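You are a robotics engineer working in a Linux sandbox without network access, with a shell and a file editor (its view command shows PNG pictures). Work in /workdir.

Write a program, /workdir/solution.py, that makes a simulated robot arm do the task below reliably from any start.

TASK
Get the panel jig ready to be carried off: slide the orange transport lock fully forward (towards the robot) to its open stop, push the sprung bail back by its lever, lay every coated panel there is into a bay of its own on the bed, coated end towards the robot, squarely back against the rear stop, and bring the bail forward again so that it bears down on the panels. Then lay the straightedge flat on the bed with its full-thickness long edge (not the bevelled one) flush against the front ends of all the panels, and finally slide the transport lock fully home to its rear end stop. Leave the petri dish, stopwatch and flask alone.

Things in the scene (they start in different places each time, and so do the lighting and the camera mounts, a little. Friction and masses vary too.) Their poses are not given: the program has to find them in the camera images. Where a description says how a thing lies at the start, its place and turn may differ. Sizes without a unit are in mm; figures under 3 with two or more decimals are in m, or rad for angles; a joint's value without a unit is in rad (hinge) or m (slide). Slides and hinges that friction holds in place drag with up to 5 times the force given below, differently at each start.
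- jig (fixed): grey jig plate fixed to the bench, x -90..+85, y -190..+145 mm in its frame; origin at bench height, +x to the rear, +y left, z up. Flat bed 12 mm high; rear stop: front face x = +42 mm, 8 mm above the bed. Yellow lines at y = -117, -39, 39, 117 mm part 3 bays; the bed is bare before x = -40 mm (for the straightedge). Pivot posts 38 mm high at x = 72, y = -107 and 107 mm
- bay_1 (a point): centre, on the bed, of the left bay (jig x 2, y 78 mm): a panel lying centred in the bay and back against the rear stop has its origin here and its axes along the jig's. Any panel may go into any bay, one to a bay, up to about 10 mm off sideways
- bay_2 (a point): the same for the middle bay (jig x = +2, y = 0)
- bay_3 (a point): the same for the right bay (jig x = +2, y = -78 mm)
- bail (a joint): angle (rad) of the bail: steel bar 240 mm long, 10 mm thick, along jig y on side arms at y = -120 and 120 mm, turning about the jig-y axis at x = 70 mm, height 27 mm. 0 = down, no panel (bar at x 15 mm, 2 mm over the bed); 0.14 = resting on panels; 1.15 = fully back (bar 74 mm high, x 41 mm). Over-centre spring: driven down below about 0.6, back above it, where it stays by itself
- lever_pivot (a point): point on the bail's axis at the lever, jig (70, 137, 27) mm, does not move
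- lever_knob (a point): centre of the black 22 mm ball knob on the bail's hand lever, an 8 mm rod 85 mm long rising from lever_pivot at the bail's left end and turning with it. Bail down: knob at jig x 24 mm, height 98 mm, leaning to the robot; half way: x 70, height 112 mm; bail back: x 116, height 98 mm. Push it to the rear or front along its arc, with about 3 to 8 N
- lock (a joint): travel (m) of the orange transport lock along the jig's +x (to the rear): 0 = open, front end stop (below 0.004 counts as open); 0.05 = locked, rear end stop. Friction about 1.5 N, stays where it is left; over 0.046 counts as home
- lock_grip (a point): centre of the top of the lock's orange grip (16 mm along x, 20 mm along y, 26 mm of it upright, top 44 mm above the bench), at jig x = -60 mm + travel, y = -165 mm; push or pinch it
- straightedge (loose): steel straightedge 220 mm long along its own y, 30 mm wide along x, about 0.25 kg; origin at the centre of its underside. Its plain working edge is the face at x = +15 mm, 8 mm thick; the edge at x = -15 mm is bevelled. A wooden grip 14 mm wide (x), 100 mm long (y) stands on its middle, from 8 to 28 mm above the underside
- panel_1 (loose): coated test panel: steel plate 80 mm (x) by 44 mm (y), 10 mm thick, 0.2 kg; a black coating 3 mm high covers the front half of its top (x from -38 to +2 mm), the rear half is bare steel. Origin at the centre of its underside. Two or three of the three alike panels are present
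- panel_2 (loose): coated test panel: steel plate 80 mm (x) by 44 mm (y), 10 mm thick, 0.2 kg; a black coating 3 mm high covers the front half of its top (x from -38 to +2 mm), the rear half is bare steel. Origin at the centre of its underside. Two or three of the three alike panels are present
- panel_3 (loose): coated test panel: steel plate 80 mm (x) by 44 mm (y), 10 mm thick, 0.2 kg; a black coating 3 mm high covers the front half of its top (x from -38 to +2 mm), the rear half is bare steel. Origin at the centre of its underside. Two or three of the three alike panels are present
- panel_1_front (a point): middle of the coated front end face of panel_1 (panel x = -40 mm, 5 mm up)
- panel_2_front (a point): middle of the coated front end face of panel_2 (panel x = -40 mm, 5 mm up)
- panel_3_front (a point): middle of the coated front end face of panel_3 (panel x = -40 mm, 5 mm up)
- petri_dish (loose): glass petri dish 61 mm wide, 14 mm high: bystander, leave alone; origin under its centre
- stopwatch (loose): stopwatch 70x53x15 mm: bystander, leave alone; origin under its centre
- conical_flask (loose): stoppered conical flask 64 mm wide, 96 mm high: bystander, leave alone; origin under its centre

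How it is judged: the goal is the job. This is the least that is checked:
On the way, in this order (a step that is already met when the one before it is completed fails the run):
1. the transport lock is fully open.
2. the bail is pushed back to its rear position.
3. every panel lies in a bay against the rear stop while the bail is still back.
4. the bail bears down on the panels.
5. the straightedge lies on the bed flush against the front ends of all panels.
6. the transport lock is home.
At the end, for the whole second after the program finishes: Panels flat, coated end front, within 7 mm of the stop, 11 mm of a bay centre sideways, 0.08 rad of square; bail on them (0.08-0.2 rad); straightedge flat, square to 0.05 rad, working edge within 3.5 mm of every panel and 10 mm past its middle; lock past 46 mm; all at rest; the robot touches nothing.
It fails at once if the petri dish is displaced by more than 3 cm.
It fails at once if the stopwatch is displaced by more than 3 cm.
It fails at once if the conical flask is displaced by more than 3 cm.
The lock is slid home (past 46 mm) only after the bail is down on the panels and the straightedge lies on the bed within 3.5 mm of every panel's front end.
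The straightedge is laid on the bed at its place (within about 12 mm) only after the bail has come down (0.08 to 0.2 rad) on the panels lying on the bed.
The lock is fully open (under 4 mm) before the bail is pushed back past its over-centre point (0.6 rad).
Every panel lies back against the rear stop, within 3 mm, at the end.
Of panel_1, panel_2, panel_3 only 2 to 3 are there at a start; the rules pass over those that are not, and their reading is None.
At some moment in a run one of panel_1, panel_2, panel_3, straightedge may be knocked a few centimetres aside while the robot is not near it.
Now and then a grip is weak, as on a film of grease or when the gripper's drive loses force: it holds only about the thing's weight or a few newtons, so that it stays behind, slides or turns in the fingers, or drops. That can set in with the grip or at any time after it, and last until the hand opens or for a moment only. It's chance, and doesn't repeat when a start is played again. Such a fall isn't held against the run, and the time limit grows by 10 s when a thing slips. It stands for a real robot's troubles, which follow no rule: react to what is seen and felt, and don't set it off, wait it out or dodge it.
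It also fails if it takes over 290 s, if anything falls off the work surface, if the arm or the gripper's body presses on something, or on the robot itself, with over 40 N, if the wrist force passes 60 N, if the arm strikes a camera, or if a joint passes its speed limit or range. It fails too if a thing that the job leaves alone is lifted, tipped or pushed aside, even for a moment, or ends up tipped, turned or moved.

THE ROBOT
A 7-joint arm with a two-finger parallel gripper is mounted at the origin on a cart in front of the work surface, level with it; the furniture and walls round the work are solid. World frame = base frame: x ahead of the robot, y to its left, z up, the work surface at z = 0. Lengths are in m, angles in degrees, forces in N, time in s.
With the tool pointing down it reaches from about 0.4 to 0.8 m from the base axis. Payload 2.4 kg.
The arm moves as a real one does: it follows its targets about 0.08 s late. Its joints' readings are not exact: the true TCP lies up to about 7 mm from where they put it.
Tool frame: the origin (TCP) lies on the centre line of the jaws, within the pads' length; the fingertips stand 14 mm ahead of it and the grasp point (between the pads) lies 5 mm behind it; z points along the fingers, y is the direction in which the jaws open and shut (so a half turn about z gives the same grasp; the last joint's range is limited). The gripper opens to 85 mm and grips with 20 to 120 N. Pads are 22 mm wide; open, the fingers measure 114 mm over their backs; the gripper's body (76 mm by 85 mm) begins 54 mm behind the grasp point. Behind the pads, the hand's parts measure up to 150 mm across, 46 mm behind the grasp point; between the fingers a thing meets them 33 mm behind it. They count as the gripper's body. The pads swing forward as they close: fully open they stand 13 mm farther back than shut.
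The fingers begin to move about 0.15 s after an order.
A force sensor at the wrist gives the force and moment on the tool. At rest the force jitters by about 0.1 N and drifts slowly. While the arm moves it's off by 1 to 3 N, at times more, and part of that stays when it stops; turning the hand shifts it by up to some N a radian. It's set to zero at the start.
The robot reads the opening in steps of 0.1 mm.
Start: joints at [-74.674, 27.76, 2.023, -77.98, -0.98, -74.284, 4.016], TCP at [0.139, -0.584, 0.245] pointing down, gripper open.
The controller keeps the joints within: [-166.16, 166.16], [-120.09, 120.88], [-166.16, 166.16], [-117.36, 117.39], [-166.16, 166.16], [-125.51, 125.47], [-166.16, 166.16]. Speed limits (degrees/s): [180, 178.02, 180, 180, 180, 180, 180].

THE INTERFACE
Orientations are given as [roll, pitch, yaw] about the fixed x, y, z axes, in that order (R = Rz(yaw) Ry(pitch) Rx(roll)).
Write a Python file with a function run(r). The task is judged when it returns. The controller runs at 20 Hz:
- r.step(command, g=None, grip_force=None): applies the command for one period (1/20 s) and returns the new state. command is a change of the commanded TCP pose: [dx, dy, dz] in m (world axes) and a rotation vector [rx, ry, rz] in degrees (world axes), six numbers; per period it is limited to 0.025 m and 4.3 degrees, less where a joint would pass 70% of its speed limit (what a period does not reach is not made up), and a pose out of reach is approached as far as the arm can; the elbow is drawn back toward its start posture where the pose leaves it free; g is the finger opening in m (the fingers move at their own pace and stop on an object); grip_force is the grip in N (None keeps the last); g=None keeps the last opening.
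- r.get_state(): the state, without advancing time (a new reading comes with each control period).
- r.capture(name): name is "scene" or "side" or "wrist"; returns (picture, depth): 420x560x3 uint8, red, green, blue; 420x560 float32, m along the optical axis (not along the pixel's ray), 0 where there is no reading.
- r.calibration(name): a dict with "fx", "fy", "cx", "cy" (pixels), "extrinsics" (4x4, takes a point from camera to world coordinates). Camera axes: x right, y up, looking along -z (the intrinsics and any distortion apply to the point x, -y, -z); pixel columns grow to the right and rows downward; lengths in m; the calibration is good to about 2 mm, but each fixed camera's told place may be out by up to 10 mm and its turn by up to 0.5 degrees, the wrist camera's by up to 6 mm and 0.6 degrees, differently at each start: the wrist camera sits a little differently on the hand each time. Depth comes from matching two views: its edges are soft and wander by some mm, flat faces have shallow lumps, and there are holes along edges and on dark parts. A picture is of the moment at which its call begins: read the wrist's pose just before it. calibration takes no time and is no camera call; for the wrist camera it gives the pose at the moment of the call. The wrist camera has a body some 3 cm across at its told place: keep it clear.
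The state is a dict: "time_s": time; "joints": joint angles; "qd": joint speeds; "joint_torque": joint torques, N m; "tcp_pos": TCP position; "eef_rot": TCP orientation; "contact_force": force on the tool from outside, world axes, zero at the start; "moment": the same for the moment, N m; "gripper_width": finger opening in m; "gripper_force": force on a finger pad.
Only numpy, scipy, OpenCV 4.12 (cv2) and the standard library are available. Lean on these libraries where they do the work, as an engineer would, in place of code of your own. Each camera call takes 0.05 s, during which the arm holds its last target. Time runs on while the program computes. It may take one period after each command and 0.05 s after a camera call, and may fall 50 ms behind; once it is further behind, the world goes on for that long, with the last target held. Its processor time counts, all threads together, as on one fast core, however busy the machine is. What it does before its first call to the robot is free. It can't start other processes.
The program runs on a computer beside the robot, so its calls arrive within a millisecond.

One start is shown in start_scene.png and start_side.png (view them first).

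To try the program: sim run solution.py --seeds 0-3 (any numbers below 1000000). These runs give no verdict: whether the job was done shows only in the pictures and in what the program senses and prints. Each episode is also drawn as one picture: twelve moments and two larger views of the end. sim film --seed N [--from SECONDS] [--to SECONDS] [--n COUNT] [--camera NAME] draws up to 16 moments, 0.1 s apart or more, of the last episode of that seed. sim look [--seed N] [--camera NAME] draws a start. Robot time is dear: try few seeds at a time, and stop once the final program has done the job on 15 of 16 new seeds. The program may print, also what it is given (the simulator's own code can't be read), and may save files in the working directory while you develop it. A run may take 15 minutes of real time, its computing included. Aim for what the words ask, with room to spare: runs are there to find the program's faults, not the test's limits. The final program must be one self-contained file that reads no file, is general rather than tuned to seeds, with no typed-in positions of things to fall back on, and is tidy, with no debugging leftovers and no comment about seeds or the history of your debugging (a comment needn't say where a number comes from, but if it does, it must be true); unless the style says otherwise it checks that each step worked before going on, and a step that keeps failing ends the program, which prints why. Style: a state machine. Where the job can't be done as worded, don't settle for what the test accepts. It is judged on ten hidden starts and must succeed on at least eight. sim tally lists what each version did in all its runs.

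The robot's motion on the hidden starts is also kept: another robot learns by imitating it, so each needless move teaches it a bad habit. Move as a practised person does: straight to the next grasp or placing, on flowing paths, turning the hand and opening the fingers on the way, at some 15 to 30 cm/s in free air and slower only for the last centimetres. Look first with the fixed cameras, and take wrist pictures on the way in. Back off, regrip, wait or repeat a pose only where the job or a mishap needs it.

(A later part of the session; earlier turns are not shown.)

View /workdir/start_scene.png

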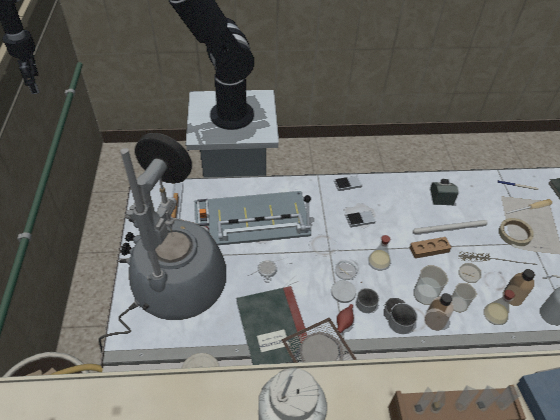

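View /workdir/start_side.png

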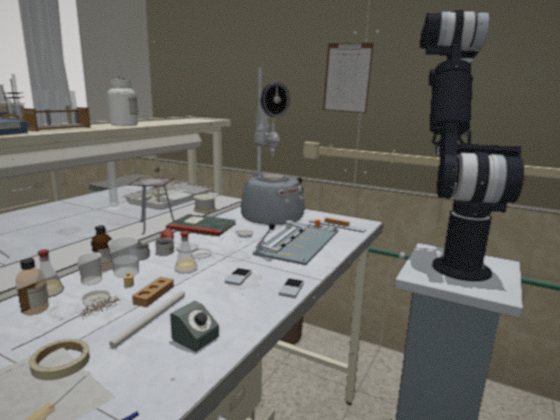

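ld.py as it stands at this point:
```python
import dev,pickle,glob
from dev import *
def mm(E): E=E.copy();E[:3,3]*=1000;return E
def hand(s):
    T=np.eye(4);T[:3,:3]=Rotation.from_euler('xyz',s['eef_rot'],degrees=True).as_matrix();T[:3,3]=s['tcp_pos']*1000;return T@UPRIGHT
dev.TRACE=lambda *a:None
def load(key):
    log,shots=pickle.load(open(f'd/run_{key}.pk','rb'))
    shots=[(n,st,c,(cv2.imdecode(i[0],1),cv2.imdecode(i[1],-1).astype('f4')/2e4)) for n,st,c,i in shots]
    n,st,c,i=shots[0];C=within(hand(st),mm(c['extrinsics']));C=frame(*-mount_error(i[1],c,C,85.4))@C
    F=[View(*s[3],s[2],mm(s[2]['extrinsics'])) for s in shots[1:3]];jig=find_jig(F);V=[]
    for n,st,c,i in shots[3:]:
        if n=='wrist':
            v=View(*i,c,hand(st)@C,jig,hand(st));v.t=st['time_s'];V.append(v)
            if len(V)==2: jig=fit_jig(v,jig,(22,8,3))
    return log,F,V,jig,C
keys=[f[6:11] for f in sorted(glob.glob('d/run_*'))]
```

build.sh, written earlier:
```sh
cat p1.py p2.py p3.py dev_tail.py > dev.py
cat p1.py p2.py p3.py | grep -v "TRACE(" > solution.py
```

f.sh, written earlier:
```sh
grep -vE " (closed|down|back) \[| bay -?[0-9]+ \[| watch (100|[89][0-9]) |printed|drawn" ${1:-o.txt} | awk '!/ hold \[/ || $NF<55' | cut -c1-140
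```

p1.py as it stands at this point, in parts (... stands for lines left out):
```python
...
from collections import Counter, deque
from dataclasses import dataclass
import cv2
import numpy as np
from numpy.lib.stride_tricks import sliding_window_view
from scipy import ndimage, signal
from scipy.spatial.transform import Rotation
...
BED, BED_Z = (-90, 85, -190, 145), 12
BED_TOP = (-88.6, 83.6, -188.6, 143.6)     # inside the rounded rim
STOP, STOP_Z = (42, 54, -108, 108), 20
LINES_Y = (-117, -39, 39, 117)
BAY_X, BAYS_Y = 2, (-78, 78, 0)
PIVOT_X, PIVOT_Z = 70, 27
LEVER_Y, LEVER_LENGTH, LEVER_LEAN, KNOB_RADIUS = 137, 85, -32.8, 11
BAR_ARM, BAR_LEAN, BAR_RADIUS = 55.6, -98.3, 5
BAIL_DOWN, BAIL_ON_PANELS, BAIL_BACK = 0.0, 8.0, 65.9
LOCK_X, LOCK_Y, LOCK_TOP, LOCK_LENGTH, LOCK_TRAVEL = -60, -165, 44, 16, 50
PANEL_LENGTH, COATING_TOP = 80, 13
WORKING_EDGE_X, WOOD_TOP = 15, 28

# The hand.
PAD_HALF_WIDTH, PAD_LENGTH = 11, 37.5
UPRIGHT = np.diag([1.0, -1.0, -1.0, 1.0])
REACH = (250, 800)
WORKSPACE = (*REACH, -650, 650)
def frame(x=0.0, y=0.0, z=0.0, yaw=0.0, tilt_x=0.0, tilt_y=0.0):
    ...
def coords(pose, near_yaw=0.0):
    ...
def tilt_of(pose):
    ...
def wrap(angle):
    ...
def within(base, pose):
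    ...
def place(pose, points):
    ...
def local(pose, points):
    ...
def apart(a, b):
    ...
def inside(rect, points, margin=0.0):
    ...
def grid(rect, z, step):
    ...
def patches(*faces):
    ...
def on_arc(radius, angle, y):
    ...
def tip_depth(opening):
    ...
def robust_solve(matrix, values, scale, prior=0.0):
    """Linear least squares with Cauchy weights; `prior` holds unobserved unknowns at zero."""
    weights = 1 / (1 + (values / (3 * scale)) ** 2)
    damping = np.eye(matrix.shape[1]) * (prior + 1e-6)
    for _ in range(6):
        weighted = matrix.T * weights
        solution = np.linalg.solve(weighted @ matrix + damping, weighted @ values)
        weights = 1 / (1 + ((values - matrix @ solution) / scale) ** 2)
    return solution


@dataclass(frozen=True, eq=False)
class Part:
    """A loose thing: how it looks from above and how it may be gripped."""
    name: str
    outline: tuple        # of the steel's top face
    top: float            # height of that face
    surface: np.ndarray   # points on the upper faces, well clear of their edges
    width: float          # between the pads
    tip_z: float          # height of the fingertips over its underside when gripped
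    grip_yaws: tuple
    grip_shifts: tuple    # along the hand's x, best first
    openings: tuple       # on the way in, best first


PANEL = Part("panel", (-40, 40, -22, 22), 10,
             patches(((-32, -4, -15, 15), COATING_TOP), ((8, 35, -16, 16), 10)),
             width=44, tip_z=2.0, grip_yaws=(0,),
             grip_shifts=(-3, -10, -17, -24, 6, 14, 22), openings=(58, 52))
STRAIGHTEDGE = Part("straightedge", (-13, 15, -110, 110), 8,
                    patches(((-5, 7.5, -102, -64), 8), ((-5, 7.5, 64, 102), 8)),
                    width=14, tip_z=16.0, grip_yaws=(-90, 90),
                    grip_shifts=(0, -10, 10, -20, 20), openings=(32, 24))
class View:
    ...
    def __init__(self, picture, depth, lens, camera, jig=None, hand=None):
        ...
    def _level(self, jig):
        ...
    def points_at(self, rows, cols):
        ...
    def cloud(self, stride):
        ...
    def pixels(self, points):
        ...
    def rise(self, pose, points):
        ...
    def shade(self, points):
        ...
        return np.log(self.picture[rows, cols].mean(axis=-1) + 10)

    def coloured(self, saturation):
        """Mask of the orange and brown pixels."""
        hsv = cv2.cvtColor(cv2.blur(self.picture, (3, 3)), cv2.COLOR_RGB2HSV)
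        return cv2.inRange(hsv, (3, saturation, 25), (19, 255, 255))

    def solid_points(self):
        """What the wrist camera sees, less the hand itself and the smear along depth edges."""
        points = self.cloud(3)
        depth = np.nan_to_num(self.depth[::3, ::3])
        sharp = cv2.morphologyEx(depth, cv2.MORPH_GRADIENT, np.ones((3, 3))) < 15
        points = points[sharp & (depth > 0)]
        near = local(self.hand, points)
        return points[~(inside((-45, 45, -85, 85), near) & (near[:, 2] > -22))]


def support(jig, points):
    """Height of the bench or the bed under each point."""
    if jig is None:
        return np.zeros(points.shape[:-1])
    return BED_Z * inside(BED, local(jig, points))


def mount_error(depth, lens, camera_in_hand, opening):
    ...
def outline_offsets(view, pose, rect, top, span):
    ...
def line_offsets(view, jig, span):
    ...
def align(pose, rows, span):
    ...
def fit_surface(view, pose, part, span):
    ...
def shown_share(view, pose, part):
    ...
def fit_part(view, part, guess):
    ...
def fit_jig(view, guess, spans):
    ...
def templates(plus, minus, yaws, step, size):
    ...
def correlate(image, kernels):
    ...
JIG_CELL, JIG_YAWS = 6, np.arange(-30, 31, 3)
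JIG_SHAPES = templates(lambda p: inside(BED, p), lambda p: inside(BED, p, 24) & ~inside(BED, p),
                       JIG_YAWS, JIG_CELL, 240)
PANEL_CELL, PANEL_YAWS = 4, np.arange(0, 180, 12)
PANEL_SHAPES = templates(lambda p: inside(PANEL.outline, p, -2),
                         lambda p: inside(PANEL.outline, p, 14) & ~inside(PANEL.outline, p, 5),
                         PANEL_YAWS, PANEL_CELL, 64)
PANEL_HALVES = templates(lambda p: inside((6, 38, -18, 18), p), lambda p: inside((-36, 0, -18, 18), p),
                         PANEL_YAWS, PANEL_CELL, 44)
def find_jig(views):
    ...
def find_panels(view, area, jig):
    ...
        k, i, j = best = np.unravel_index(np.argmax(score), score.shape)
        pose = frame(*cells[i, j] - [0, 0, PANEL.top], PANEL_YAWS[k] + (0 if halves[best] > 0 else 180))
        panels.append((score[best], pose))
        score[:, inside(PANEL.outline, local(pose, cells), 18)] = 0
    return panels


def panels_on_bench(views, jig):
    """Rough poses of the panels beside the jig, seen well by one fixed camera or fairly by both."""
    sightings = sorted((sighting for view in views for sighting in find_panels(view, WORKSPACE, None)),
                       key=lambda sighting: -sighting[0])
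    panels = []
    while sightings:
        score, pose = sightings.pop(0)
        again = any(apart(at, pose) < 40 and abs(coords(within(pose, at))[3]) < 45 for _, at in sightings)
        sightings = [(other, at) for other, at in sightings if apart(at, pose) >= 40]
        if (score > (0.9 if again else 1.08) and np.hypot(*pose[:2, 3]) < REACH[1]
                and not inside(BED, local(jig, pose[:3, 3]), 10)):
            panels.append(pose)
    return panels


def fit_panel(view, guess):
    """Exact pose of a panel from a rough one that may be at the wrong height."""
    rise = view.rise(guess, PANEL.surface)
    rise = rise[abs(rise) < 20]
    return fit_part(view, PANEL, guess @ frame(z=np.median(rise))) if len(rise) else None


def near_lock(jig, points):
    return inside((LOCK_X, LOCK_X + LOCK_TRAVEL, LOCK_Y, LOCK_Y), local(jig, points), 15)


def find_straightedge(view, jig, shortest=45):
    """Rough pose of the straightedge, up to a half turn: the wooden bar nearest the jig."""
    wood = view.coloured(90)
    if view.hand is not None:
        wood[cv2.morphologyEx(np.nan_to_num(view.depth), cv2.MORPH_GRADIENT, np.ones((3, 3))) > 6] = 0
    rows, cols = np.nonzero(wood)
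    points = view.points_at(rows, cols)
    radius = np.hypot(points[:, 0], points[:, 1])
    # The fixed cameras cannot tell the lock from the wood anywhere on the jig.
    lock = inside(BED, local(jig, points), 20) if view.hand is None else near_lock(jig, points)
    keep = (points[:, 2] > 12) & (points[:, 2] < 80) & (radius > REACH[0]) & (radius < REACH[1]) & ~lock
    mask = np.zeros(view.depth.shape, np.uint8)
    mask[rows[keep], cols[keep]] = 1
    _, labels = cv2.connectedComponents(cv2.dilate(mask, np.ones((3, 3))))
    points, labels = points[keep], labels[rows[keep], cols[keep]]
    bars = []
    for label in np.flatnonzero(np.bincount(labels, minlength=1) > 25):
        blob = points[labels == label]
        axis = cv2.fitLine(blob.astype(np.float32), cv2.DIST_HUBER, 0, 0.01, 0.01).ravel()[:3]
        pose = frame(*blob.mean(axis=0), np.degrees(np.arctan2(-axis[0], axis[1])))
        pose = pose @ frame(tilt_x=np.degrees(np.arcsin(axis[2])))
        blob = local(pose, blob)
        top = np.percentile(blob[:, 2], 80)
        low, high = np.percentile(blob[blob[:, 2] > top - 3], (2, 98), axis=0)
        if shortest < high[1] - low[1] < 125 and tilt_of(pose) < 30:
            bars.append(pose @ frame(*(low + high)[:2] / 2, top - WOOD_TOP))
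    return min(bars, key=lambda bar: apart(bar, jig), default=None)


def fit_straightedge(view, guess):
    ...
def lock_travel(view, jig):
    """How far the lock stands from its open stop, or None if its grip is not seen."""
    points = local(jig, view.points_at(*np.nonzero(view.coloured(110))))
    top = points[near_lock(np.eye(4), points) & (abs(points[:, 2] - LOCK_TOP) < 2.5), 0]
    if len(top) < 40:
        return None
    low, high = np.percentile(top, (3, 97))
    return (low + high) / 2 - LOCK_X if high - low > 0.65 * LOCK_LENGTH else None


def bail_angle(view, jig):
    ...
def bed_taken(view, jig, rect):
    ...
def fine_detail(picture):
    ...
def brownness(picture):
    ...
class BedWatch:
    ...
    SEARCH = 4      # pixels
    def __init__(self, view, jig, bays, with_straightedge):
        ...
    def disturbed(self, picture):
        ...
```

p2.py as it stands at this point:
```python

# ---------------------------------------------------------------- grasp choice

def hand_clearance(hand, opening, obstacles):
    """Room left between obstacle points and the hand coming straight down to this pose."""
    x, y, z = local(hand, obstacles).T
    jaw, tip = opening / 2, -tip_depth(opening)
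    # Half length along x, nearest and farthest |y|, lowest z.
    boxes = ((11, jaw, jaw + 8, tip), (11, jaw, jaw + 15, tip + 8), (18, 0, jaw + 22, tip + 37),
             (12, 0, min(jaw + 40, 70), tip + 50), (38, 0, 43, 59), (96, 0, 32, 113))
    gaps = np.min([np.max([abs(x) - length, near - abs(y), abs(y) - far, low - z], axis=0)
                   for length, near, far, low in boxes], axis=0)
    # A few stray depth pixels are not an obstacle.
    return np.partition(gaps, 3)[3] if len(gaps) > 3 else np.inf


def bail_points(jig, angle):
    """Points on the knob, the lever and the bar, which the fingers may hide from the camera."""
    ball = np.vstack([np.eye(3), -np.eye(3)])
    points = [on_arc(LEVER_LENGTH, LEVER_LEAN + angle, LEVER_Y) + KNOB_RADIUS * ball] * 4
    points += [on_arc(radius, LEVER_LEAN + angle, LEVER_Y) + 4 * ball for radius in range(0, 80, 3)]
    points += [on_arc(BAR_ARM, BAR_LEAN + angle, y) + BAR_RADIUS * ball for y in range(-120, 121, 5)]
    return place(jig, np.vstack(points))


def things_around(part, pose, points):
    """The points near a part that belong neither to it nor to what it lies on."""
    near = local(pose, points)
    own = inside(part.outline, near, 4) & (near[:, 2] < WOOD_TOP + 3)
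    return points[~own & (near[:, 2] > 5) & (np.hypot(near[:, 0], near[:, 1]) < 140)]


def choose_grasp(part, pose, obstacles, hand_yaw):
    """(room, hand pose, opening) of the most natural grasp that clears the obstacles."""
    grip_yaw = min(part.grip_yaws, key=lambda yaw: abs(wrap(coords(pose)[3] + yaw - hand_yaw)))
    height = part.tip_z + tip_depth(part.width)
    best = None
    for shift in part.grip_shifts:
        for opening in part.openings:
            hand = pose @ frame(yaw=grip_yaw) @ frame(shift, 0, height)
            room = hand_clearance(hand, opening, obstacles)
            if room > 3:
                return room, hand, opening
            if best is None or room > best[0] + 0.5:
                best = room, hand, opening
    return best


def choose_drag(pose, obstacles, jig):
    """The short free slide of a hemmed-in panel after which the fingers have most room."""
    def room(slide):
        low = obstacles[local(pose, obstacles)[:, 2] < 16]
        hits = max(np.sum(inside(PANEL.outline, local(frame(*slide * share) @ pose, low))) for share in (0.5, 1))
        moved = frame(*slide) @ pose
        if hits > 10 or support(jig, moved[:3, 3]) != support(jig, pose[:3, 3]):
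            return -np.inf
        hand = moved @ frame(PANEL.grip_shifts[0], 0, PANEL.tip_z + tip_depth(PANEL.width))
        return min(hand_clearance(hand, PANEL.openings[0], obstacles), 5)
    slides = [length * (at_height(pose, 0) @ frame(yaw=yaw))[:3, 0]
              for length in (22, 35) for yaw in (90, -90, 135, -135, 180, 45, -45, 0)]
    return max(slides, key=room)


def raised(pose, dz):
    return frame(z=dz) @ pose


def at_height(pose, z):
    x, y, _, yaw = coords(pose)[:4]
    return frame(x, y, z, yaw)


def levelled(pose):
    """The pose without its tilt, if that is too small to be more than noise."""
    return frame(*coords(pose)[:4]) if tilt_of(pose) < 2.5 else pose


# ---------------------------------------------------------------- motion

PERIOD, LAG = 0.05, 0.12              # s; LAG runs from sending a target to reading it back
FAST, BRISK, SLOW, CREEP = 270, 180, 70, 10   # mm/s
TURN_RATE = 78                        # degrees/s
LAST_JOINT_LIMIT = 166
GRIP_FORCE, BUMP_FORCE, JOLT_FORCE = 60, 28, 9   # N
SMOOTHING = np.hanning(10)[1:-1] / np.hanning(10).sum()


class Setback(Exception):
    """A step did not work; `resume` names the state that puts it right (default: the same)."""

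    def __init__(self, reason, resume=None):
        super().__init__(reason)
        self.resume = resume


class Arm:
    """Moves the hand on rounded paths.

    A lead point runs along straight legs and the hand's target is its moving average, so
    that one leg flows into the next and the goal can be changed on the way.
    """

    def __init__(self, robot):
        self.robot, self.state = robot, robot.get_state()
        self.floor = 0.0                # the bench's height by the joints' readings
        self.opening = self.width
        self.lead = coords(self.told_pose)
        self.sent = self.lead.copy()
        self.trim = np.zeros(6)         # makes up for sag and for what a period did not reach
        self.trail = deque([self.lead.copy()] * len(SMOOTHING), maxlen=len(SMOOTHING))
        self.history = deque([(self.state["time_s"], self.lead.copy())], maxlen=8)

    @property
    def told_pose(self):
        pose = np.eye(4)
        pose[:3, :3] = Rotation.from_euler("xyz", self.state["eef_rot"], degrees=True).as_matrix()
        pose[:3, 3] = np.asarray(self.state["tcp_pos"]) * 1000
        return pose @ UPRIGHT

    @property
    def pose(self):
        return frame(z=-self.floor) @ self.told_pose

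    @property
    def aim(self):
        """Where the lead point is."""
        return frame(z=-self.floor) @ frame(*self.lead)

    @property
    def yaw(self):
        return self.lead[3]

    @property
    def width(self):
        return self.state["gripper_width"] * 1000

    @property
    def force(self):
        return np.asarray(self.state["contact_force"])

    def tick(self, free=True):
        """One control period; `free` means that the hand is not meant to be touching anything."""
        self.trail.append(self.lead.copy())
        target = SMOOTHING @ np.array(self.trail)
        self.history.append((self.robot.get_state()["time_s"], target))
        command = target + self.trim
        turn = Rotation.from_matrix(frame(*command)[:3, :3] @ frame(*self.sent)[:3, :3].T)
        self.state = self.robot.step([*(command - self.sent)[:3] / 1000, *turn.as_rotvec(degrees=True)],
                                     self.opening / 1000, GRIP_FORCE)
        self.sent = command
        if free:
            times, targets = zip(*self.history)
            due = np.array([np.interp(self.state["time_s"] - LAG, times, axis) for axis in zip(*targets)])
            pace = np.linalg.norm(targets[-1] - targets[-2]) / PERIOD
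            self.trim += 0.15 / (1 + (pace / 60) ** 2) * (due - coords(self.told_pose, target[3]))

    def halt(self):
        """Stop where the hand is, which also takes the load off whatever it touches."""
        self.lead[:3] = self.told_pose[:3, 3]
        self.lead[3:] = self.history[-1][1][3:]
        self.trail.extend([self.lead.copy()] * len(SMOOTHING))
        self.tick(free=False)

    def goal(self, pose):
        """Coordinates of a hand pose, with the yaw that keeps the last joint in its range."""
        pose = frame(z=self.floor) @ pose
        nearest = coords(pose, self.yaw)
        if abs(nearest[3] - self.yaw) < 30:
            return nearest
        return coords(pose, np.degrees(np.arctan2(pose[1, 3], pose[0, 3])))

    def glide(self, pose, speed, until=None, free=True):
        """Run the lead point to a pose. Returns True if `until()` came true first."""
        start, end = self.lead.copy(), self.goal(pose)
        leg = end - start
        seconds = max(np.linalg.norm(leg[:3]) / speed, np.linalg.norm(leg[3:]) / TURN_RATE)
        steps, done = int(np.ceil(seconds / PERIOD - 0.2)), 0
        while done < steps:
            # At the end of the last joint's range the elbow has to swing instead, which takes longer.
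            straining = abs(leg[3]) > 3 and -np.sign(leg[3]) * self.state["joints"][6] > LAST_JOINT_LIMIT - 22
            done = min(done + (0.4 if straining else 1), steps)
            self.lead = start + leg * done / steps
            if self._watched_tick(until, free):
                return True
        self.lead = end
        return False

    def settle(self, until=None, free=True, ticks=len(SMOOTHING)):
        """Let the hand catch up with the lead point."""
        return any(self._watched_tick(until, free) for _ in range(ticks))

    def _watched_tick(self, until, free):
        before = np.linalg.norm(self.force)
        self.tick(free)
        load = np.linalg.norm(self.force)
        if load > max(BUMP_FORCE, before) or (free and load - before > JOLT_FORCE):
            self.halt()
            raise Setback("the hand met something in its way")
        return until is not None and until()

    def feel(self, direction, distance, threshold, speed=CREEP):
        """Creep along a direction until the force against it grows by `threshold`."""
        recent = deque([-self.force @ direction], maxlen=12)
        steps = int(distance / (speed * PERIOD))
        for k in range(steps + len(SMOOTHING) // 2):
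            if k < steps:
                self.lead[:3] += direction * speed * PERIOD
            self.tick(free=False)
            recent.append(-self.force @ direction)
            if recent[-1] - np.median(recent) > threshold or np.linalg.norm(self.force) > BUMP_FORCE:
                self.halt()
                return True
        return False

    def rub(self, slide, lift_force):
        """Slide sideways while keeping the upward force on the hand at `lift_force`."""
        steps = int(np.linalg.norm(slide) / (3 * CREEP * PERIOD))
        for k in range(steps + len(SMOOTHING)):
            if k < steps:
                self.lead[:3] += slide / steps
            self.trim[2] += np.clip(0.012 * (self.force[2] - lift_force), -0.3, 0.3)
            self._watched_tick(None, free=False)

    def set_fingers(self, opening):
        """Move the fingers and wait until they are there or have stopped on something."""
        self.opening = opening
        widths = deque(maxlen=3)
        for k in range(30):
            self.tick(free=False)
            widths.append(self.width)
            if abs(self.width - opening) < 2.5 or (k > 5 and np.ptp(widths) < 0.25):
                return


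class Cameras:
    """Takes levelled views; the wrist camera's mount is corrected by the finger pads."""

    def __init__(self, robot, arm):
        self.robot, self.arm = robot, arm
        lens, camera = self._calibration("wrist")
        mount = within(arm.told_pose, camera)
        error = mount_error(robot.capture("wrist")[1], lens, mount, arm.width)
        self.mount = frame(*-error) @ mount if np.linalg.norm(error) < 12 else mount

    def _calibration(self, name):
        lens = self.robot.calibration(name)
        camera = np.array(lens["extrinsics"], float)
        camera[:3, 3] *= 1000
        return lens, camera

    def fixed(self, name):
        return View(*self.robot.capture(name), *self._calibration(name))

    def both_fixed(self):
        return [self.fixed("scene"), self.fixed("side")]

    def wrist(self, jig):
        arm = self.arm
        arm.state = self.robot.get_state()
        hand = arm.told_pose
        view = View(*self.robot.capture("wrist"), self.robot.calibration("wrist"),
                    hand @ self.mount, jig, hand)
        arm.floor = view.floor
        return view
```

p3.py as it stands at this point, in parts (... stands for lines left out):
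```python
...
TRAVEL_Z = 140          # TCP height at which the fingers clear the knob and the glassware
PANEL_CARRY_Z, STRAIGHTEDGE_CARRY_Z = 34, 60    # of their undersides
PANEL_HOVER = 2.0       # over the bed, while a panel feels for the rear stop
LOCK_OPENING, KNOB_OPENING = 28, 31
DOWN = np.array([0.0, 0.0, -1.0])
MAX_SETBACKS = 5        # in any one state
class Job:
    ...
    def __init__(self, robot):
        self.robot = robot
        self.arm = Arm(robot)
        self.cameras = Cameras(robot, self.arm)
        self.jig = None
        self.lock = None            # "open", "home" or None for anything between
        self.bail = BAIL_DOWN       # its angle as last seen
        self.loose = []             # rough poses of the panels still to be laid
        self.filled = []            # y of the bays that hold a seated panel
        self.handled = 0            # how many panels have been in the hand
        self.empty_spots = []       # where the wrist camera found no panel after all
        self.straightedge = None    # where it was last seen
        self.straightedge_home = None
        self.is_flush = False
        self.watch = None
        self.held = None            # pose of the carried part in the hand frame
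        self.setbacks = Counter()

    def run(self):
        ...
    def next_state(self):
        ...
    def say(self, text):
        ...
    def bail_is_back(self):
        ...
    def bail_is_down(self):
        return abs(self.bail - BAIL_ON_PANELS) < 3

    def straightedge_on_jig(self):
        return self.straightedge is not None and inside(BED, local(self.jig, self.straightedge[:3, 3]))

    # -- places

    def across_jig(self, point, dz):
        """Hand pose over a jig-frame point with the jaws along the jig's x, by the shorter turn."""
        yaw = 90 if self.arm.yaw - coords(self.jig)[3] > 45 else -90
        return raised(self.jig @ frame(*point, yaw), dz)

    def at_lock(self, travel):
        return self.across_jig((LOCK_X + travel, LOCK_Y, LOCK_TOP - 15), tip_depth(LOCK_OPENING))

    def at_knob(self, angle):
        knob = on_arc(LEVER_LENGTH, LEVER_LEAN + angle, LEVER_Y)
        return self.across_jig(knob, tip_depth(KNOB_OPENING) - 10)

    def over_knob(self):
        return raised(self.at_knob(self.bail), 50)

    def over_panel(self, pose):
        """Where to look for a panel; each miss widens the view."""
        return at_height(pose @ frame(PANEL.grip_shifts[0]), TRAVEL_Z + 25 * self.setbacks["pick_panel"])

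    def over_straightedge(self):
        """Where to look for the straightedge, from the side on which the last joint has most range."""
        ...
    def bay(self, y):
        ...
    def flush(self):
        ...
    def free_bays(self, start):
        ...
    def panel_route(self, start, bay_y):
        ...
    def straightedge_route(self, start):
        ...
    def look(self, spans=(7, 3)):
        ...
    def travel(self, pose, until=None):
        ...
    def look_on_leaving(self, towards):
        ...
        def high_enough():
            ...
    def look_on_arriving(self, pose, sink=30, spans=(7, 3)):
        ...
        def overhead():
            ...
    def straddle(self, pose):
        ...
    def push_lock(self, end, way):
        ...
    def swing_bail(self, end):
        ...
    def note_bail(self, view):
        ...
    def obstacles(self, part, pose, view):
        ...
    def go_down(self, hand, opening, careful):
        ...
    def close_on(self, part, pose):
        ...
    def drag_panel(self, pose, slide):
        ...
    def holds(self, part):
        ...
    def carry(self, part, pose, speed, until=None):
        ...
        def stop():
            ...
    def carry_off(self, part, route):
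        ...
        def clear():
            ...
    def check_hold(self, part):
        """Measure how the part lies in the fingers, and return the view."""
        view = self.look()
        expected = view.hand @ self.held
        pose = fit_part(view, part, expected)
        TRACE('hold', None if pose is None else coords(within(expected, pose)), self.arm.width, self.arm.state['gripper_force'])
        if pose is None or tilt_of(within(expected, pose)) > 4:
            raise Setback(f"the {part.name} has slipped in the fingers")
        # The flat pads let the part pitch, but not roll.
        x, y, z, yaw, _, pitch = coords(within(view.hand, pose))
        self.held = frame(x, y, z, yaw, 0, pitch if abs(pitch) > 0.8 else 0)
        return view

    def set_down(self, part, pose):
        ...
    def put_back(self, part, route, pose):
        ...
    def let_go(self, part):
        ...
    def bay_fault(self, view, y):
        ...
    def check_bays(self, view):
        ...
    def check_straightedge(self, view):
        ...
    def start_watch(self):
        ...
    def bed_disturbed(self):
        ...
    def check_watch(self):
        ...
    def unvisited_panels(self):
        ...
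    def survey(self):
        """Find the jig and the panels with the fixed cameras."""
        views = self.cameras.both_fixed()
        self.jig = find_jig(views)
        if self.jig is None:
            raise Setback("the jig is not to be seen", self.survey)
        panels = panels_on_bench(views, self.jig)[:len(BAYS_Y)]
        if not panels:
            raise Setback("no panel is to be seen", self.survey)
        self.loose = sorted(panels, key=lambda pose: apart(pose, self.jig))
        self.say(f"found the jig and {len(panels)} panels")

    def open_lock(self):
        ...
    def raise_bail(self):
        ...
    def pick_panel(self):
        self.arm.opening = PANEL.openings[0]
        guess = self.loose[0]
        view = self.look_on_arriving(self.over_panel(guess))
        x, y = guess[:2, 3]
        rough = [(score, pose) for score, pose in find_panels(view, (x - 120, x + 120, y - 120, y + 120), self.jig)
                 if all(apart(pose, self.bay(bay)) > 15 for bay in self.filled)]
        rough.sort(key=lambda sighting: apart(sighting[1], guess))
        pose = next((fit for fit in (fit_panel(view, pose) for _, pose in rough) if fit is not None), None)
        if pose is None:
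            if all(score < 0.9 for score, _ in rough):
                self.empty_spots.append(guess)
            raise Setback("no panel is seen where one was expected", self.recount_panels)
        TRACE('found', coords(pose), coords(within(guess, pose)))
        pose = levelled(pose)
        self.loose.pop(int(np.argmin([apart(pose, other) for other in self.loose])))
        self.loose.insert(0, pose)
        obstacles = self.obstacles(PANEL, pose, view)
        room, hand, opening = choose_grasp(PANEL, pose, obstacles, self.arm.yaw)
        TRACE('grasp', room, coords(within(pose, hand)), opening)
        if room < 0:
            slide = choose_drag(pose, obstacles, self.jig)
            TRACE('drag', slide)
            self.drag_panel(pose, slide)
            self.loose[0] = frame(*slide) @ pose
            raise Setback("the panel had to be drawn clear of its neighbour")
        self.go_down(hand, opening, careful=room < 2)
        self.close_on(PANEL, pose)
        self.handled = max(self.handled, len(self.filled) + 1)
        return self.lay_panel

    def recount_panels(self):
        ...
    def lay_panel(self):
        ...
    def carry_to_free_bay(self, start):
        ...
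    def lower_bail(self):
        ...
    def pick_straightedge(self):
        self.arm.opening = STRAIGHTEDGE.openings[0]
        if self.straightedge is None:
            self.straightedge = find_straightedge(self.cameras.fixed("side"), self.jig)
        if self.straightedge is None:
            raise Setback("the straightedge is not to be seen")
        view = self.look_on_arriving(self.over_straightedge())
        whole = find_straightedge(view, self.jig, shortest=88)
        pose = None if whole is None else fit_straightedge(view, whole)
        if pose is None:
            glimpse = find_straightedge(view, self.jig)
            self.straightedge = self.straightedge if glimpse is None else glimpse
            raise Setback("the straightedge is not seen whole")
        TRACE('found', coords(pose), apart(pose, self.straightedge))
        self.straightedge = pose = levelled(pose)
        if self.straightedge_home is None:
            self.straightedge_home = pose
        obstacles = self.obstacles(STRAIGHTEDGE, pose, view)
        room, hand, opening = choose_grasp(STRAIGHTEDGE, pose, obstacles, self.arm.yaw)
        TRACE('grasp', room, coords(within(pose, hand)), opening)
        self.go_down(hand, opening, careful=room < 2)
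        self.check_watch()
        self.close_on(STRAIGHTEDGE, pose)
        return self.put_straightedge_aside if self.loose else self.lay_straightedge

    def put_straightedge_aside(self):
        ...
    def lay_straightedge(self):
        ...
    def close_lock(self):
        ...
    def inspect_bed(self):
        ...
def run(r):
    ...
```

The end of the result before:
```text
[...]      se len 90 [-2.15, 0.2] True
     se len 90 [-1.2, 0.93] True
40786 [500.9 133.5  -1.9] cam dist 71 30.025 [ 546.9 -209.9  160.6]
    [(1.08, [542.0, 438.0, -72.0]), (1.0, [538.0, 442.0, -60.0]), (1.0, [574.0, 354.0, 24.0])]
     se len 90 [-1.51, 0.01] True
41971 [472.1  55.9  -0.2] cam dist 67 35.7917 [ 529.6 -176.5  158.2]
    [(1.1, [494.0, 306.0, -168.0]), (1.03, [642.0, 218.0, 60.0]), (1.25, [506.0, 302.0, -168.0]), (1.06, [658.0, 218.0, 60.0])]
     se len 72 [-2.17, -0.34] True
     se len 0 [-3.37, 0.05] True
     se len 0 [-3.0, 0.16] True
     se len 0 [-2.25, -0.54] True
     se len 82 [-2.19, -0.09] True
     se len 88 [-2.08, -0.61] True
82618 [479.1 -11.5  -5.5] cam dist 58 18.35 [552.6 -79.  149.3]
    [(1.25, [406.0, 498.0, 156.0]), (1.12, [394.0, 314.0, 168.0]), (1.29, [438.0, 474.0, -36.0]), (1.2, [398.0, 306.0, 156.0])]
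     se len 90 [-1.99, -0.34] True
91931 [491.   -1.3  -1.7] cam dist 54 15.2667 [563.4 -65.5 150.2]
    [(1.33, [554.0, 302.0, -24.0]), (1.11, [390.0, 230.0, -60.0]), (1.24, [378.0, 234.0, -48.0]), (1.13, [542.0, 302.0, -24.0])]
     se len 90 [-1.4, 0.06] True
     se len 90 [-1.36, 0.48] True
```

```bash
cd /workdir; cat > t7.py <<'E'
from ld import *
o=[]
for k in('41971','20681'):
    log,F,V,jig,C=load(k)
    for v in [v for v in V if v.hand[1,3]<-150 and v.hand[2,3]>120 and abs(coords(v.hand)[3])<30][:2]:
        g=cv2.morphologyEx(np.nan_to_num(v.depth),cv2.MORPH_GRADIENT,np.ones((3,3)))>6
        hsv=cv2.cvtColor(cv2.blur(v.picture,(3,3)),cv2.COLOR_RGB2HSV)
        o+=[x[120:300,270:340] for x in(v.coloured(90),(g*255).astype('u1'),hsv[...,1],(hsv[...,0]*8).astype('u1'))]
cv2.imwrite('pics/a.png',cv2.resize(np.hstack(o),None,fx=1.7,fy=3,interpolation=0))
E
python3 t7.py
```

View /workdir/pics/a.png

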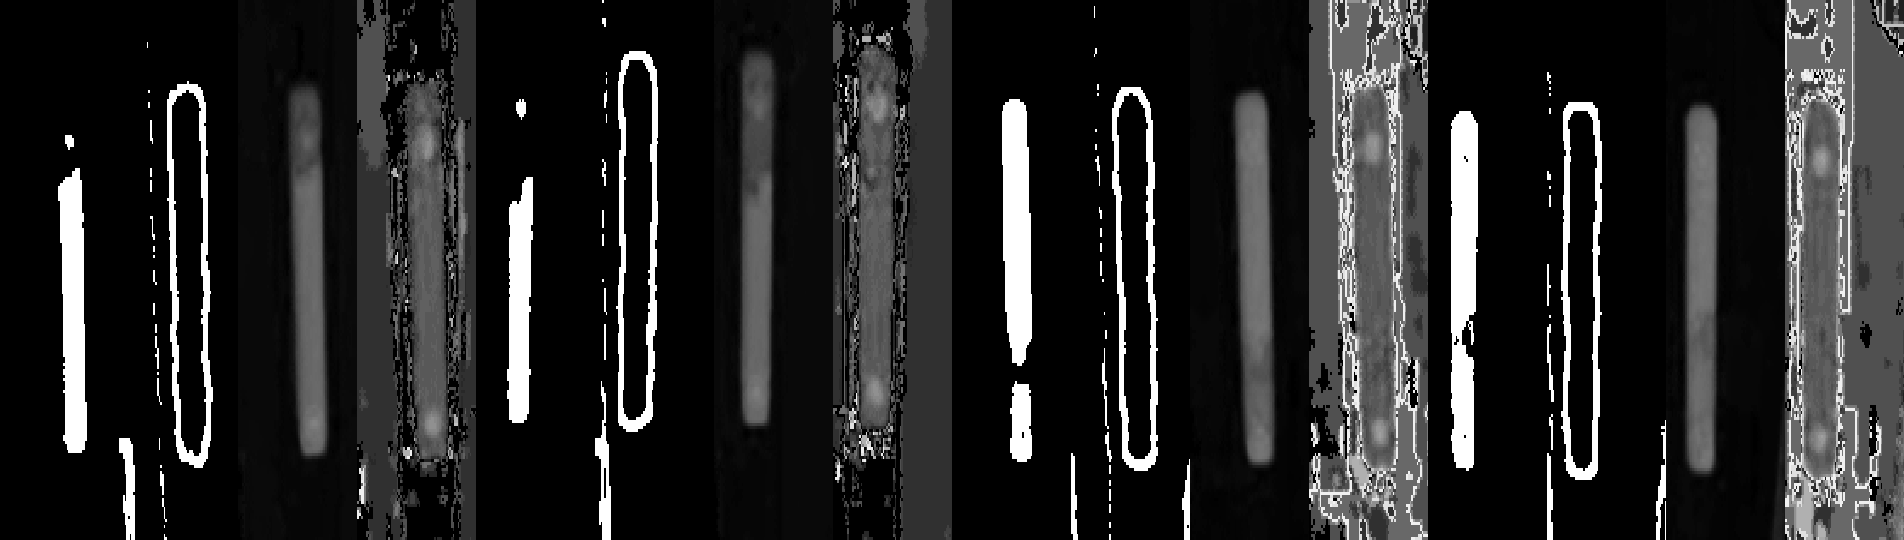

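```bash
cd /workdir; python3 - <<'E'
s=open('p1.py').read()
s=s.replace("view.coloured(90)","view.coloured(90 if view.hand is None else 55)").replace("view.coloured(110)","view.coloured(70)").replace("(points[:, 2] > 12) & (points[:, 2] < 80)","(points[:, 2] > 17) & (points[:, 2] < 80)")
s=s.replace('''    _, labels = cv2.connectedComponents(cv2.dilate(mask, np.ones((3, 3))))''','''    _, labels = cv2.connectedComponents(cv2.dilate(mask, np.ones((5, 5))))''')
a=s.index('def panels_on_bench');b=s.index('def fit_panel(')
s=s[:a]+'''def panels_on_bench(views, jig):
    """Rough poses of the panels beside the jig, seen well by one fixed camera or fairly by both."""
    def same(a, b):
        # The cameras may agree on the coating and yet differ on which side the bare steel lies.
        return min(apart(a, b), apart(a @ frame(COATING_X), b @ frame(COATING_X))) < 38
    sightings = sorted((sighting for view in views for sighting in find_panels(view, WORKSPACE, None)),
                       key=lambda sighting: -sighting[0])
    panels = []
    while sightings:
        score, pose = sightings.pop(0)
        others = [sighting for sighting in sightings if not same(pose, sighting[1])]
        if (score > (0.92 if len(others) < len(sightings) else 1.05) and np.hypot(*pose[:2, 3]) < REACH[1]
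                and not inside(BED, local(jig, pose[:3, 3]), 10)):
            panels.append(pose)
        sightings = others
    return panels


def tall_things(view):
    """Points on whatever stands high enough on the bench to meet the wrist camera."""
    points = view.sharp_points(1, 25)
    return points[inside(WORKSPACE, points) & (points[:, 2] > 115) & (points[:, 2] < 260)]


'''+s[b:]
s=s.replace("PANEL_LENGTH, COATING_TOP = 80, 13","PANEL_LENGTH, COATING_X, COATING_TOP = 80, -18, 13")
a=s.index('    def solid_points');b=s.index('def support')
s=s[:a]+'''    def sharp_points(self, stride, jump):
        """The cloud without the smear along depth edges."""
        depth = np.nan_to_num(self.depth[::stride, ::stride])
        sharp = cv2.morphologyEx(depth, cv2.MORPH_GRADIENT, np.ones((3, 3))) < jump
        return self.points_at(*np.multiply(np.nonzero(sharp & (depth > 0)), stride))

    def solid_points(self):
        """What the wrist camera sees apart from the hand itself."""
        points = self.sharp_points(3, 15)
        near = local(self.hand, points)
        return points[~(inside((-45, 45, -85, 85), near) & (near[:, 2] > -22))]


'''+s[b:]
s=s.replace("grip_shifts=(0, -10, 10, -20, 20)","grip_shifts=(0, -10, 10, -20, 20, -32, 32)")
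s=s.replace("UPRIGHT =","CAMERA_AT = (79, 16, 130)\nUPRIGHT =")
open('p1.py','w').write(s)

s=open('p2.py').read()
a=s.index('def choose_grasp');b=s.index('def choose_drag')
s=s[:a]+'''def camera_clearance(hand, tall):
    """Room for the wrist camera coming down, less a margin for the fixed cameras' error."""
    x, y, z = (tall - place(hand, CAMERA_AT)).T
    gaps = np.hypot(x, y)[z > -40] - 45
    return np.partition(gaps, 3)[3] if len(gaps) > 3 else np.inf


def choose_grasp(part, pose, obstacles, tall, hand_yaw):
    """(room for the hand, its pose, its opening) of the most natural grasp that clears things."""
    grip_yaw = min(part.grip_yaws, key=lambda yaw: abs(wrap(coords(pose)[3] + yaw - hand_yaw)))
    height = part.tip_z + tip_depth(part.width)
    best, best_merit = None, -np.inf
    for shift in part.grip_shifts:
        hand = pose @ frame(yaw=grip_yaw) @ frame(shift, 0, height)
        for opening in part.openings:
            room = hand_clearance(hand, opening, obstacles)
            merit = min(room, 3) + min(camera_clearance(hand, tall), 0) / 8
            if merit == 3:
                return room, hand, opening
            if merit > best_merit + 0.3:
                best, best_merit = (room, hand, opening), merit
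    return best


'''+s[b:]
open('p2.py','w').write(s)

s=open('p3.py').read()
s=s.replace("obstacles, self.arm.yaw)","obstacles, self.tall, self.arm.yaw)")
s=s.replace('''        self.jig = None
''','''        self.jig = None
        self.tall = None            # points on tall things that stand on the bench
''',1).replace('''        self.loose = sorted(panels, key''','''        self.tall = tall_things(views[0])
        self.loose = sorted(panels, key''')
a=s.index('    def across_jig');b=s.index('    def over_knob')
s=s[:a]+'''    def at_lock(self, travel):
        """Hand pose astride the lock's grip, by the shorter turn."""
        yaw = 90 if self.arm.yaw - coords(self.jig)[3] > 45 else -90
        return self.jig @ frame(LOCK_X + travel, LOCK_Y, LOCK_TOP - 15 + tip_depth(LOCK_OPENING), yaw)

    def at_knob(self, angle):
        """Hand pose astride the knob, with the camera over the bed."""
        x, y, z = on_arc(LEVER_LENGTH, LEVER_LEAN + angle, LEVER_Y)
        return self.jig @ frame(x, y, z - 10 + tip_depth(KNOB_OPENING), -90)

'''+s[b:]
s=s.replace("shortest=88","shortest=82")
s=s.replace('''        expected = view.hand @ self.held
''','''        expected = view.hand @ self.held
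        if np.mean(view.rise(expected, part.surface) < 40) < 0.3:
            return view     # something overhangs it
''')
open('p3.py','w').write(s)
E
sh build.sh
cat > inj_tail.py <<'E'

_Job=Job
MODE=open('mode.txt').read().split()
class Job(_Job):
    def __init__(s,q):
        super().__init__(q); s.todo=list(MODE); s.n=0; step=q.step; s.part=None
        def st(c,g=None,f=None):
            if s.jig is not None and s.todo and s.arm.opening==0 and s.n==0:
                kind,y=s.todo[0].split(':'); p=local(s.jig,s.arm.pose[:3,3]); w=s.arm.width
                if (kind=='p' and 40<w<44 and p[2]>40 and p[1]<float(y)) or (kind=='s' and 11<w<14 and p[2]>60 and p[1]>float(y)):
                    s.todo.pop(0); s.n=5; s.g=w/1e3+.008; print('   INJECT',kind,p)
            if s.n: s.n-=1; g=s.g
            return step(c,g,f)
        q.step=st
    def lay_panel(s):
        r=super().lay_panel()
        if s.todo and s.todo[0].startswith('w') and len(s.filled)==2:
            d=float(s.todo.pop(0).split(':')[1]); pose=s.bay(s.filled[-1]); s.travel(pose); s.drag_panel(pose,s.jig[:3,:3]@[-1,d,0]); print('   INJECT wedge')
        return r
E
cat dev.py inj_tail.py > inj.py
echo "p:175 p:60 s:-190" > mode.txt; sim run inj.py --seeds 18-19 > o.txt; sh f.sh;  echo "w:-32 s:-90" > mode.txt; sim run inj.py --seeds 12-12 > o2.txt; sh f.sh o2.txt
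```

```text
seed 18: ran (52.83 s, 0.47 s of it while the program computed)
  peaks (forces smoothed over 0.04 s; joint_speed as a share of its limit): {'wrist_N': 36.71, 'joint_speed': 0.52}
    KEY 18631
      0.0 s  found the jig and 3 panels
      5.6 s  lock open (0.2 mm)
      9.3 s  bail back (65.5 degrees)
          12.27 found [605.7 250.8   0.3 118.1   0.1  -0.1] [-0.6  5.3  0.3 -1.9 -0.2  0. ]
          12.27 grasp 17.4 [-3.  -0.  13.8  0.   0.   0. ] 58
       INJECT p [-20.4 167.4  47.6]
     15.7 s  lay_panel: the panel slipped out of the fingers
          16.42 found [466.   95.7  12.3  43.   -0.    0.2] [ 34.9 112.9   0.3  30.9   0.    0.2]
          16.42 grasp 4.6 [-10.    0.   13.8   0.   -0.    0. ] 52
     21.3 s  panel seated in the bay at y = 78 mm
          22.32 found [434.  310.    0.3 -14.8  -0.2   0.1] [-3.  -4.7  0.3 -2.8 -0.2  0. ]
          22.32 grasp 50.5 [-3.   0.  13.8  0.  -0.   0. ] 58
       INJECT p [-35.2  54.8  48.4]
          25.62 hold None 44.2 0.0
     27.6 s  lay_panel: the panel has slipped in the fingers
          28.32 found [446.4  -4.2  12.3  -3.1  -0.4   0.3] [-10.2  62.1   0.3   1.3  -0.4   0.2]
          28.32 grasp 13.0 [-3.   0.  13.8  0.  -0.   0. ] 58
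     32.6 s  panel seated in the bay at y = 0 mm
          34.42 found [360.5 392.5   0.5 -96.   -0.   -0.1] [ 40.4 -25.4   0.5  -0.    0.1  -0. ]
          34.42 grasp inf [-3.   0.  13.8  0.  -0.  -0. ] 58
     40.4 s  panel seated in the bay at y = -78 mm
     43.6 s  bail down on the panels (8.5 degrees)
          45.47 found [ 488.  -279.7    0.4   98.4    0.    -0. ] 1.8
          45.47 grasp 42.4 [  0.   -0.   30.4 -90.    0.    0. ] 32
       INJECT s [ -49.6 -185.9   91. ]
     48.7 s  lay_straightedge: the straightedge slipped out of the fingers
     49.2 s  pick_straightedge: the straightedge is not seen whole
     49.8 s  pick_straightedge: the straightedge is not seen whole
     50.1 s  pick_straightedge: the straightedge is not seen whole
     50.5 s  pick_straightedge: the straightedge is not seen whole
     50.8 s  pick_straightedge: the straightedge is not seen whole
     51.2 s  pick_straightedge: the straightedge is not seen whole
     51.2 s  giving up: pick_straightedge keeps failing
seed 19: ran (48.28 s, 0.53 s of it while the program computed)
  peaks (forces smoothed over 0.04 s; joint_speed as a share of its limit): {'wrist_N': 32.52, 'joint_speed': 0.55}
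    KEY 13153
      0.0 s  found the jig and 2 panels
      5.9 s  lock open (0.5 mm)
      9.6 s  bail back (65.5 degrees)
          12.24 found [474.8 413.1   0.3  94.3  -0.    0.4] [ 0.7 15.2  0.3 -1.7  0.4 -0. ]
          12.24 grasp 18.8 [-3.  -0.  13.8  0.   0.   0. ] 58
       INJECT p [-21.1 166.1  47.5]
     15.5 s  lay_panel: the panel slipped out of the fingers
          16.24 found [459.9 184.9  12.3  40.1   0.1   0. ] [ 29.8 114.4   0.3  25.5   0.1   0. ]
          16.24 grasp 4.6 [-3.   0.  13.8  0.  -0.   0. ] 58
     21.1 s  panel seated in the bay at y = 78 mm
          22.44 found [561.3 444.7   0.2  86.8   0.   -0.4] [-0.3  8.8  0.2 -9.2 -0.4  0. ]
          22.44 grasp 16.3 [-3.  -0.  13.8  0.   0.   0. ] 58
     24.3 s  lay_panel: the panel slipped out of the fingers
          24.89 found [559.7 445.1   0.3  86.6  -0.   -0. ] [17.5 -9.9  0.3  3.6 -0.   0. ]
          24.89 grasp 16.2 [-3.  -0.  13.8  0.   0.   0. ] 58
          26.69 hold [-0.5 -0.5  0.3 -0.8 -0.1 -0. ] 43.0 32.4
       INJECT p [-19.8  56.1  49.1]
          28.54 hold None 45.0 0.0
     30.6 s  lay_panel: the panel has slipped in the fingers
          31.29 found [464.8  85.5  12.2   4.2  -0.1   0.1] [ 3.2 62.8  0.2  2.1 -0.1  0.1]
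          31.29 grasp 11.7 [-3.   0.  13.8  0.  -0.   0. ] 58
     35.8 s  panel seated in the bay at y = 0 mm
     39.0 s  bail down on the panels (8.5 degrees)
          40.97 found [ 424.7 -214.7    0.7   96.9   -0.7    0.1] 24.4
          40.97 grasp 55.2 [  0.   -0.   30.4 -90.    0.    0. ] 32
       INJECT s [ -59.5 -183.5   89.5]
     44.2 s  lay_straightedge: the straightedge slipped out of the fingers
     44.7 s  pick_straightedge: the straightedge is not seen whole
     45.3 s  pick_straightedge: the straightedge is not seen whole
     45.6 s  pick_straightedge: the straightedge is not seen whole
     46.0 s  pick_straightedge: the straightedge is not seen whole
     46.3 s  pick_straightedge: the straightedge is not seen whole
     46.7 s  pick_straightedge: the straightedge is not seen whole
     46.7 s  giving up: pick_straightedge keeps failing
2 run
seed 12: stopped at 56.10 s: the force at the wrist passed 60 N (56.1 s, 0.14 s of it while the program computed)
  peaks (forces smoothed over 0.04 s; joint_speed as a share of its limit): {'wrist_N': 61.72, 'joint_speed': 0.53}
    KEY 03321
      0.0 s  found the jig and 3 panels
      6.0 s  lock open (0.5 mm)
      9.6 s  bail back (65.5 degrees)
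          13.34 found [537.1 296.7   0.1 177.3  -0.4  -0. ] [ 4.9 -6.7  0.1 -2.7  0.4  0. ]
          13.34 grasp 26.5 [-3.  -0.  13.8  0.   0.  -0. ] 58
     19.6 s  panel seated in the bay at y = -78 mm
          21.19 found [426.1 356.3   0.3  45.3  -0.3  -0.4] [-6.8 -1.   0.3 -2.7 -0.5 -0. ]
          21.19 grasp 26.8 [-3.   0.  13.8  0.   0.   0. ] 58
     26.3 s  panel seated in the bay at y = 0 mm
       INJECT wedge
          31.99 found [417.1 451.7   0.3  10.6  -0.3   0. ] [-6.1 -5.1  0.3 -1.4 -0.3  0.1]
          31.99 grasp inf [-3.   0.  13.8  0.  -0.   0. ] 58
          37.24 bay 0 None 0.7
     37.2 s  lay_panel: the panel at y = 0 mm is out of its bay
          37.84 found [494.9  25.6  12.1   2.7  -0.1   0.2] [ -0.1 -29.5   0.1  -0.2  -0.1   0.2]
          37.84 grasp -2.3 [-24.   -0.   13.8   0.   -0.    0. ] 58
          37.84 drag [-1. 22.  0.]
          41.39 found [493.8  45.9  12.1   3.4   0.2  -0. ] [-0.2 -1.7  0.   0.7  0.2 -0. ]
          41.39 grasp 4.6 [-3.  -0.  13.8  0.  -0.   0. ] 58
     45.5 s  panel seated in the bay at y = 0 mm
     48.8 s  bail down on the panels (8.5 degrees)
          50.84 found [ 475.4 -269.4    0.5   83.    -0.5    0.1] 0.7
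          50.84 grasp 68.6 [  0.   -0.   30.4 -90.    0.    0. ] 32
       INJECT s [-59.7 -78.   86.5]
          54.24 hold None 20.1 0.0
1 run
```

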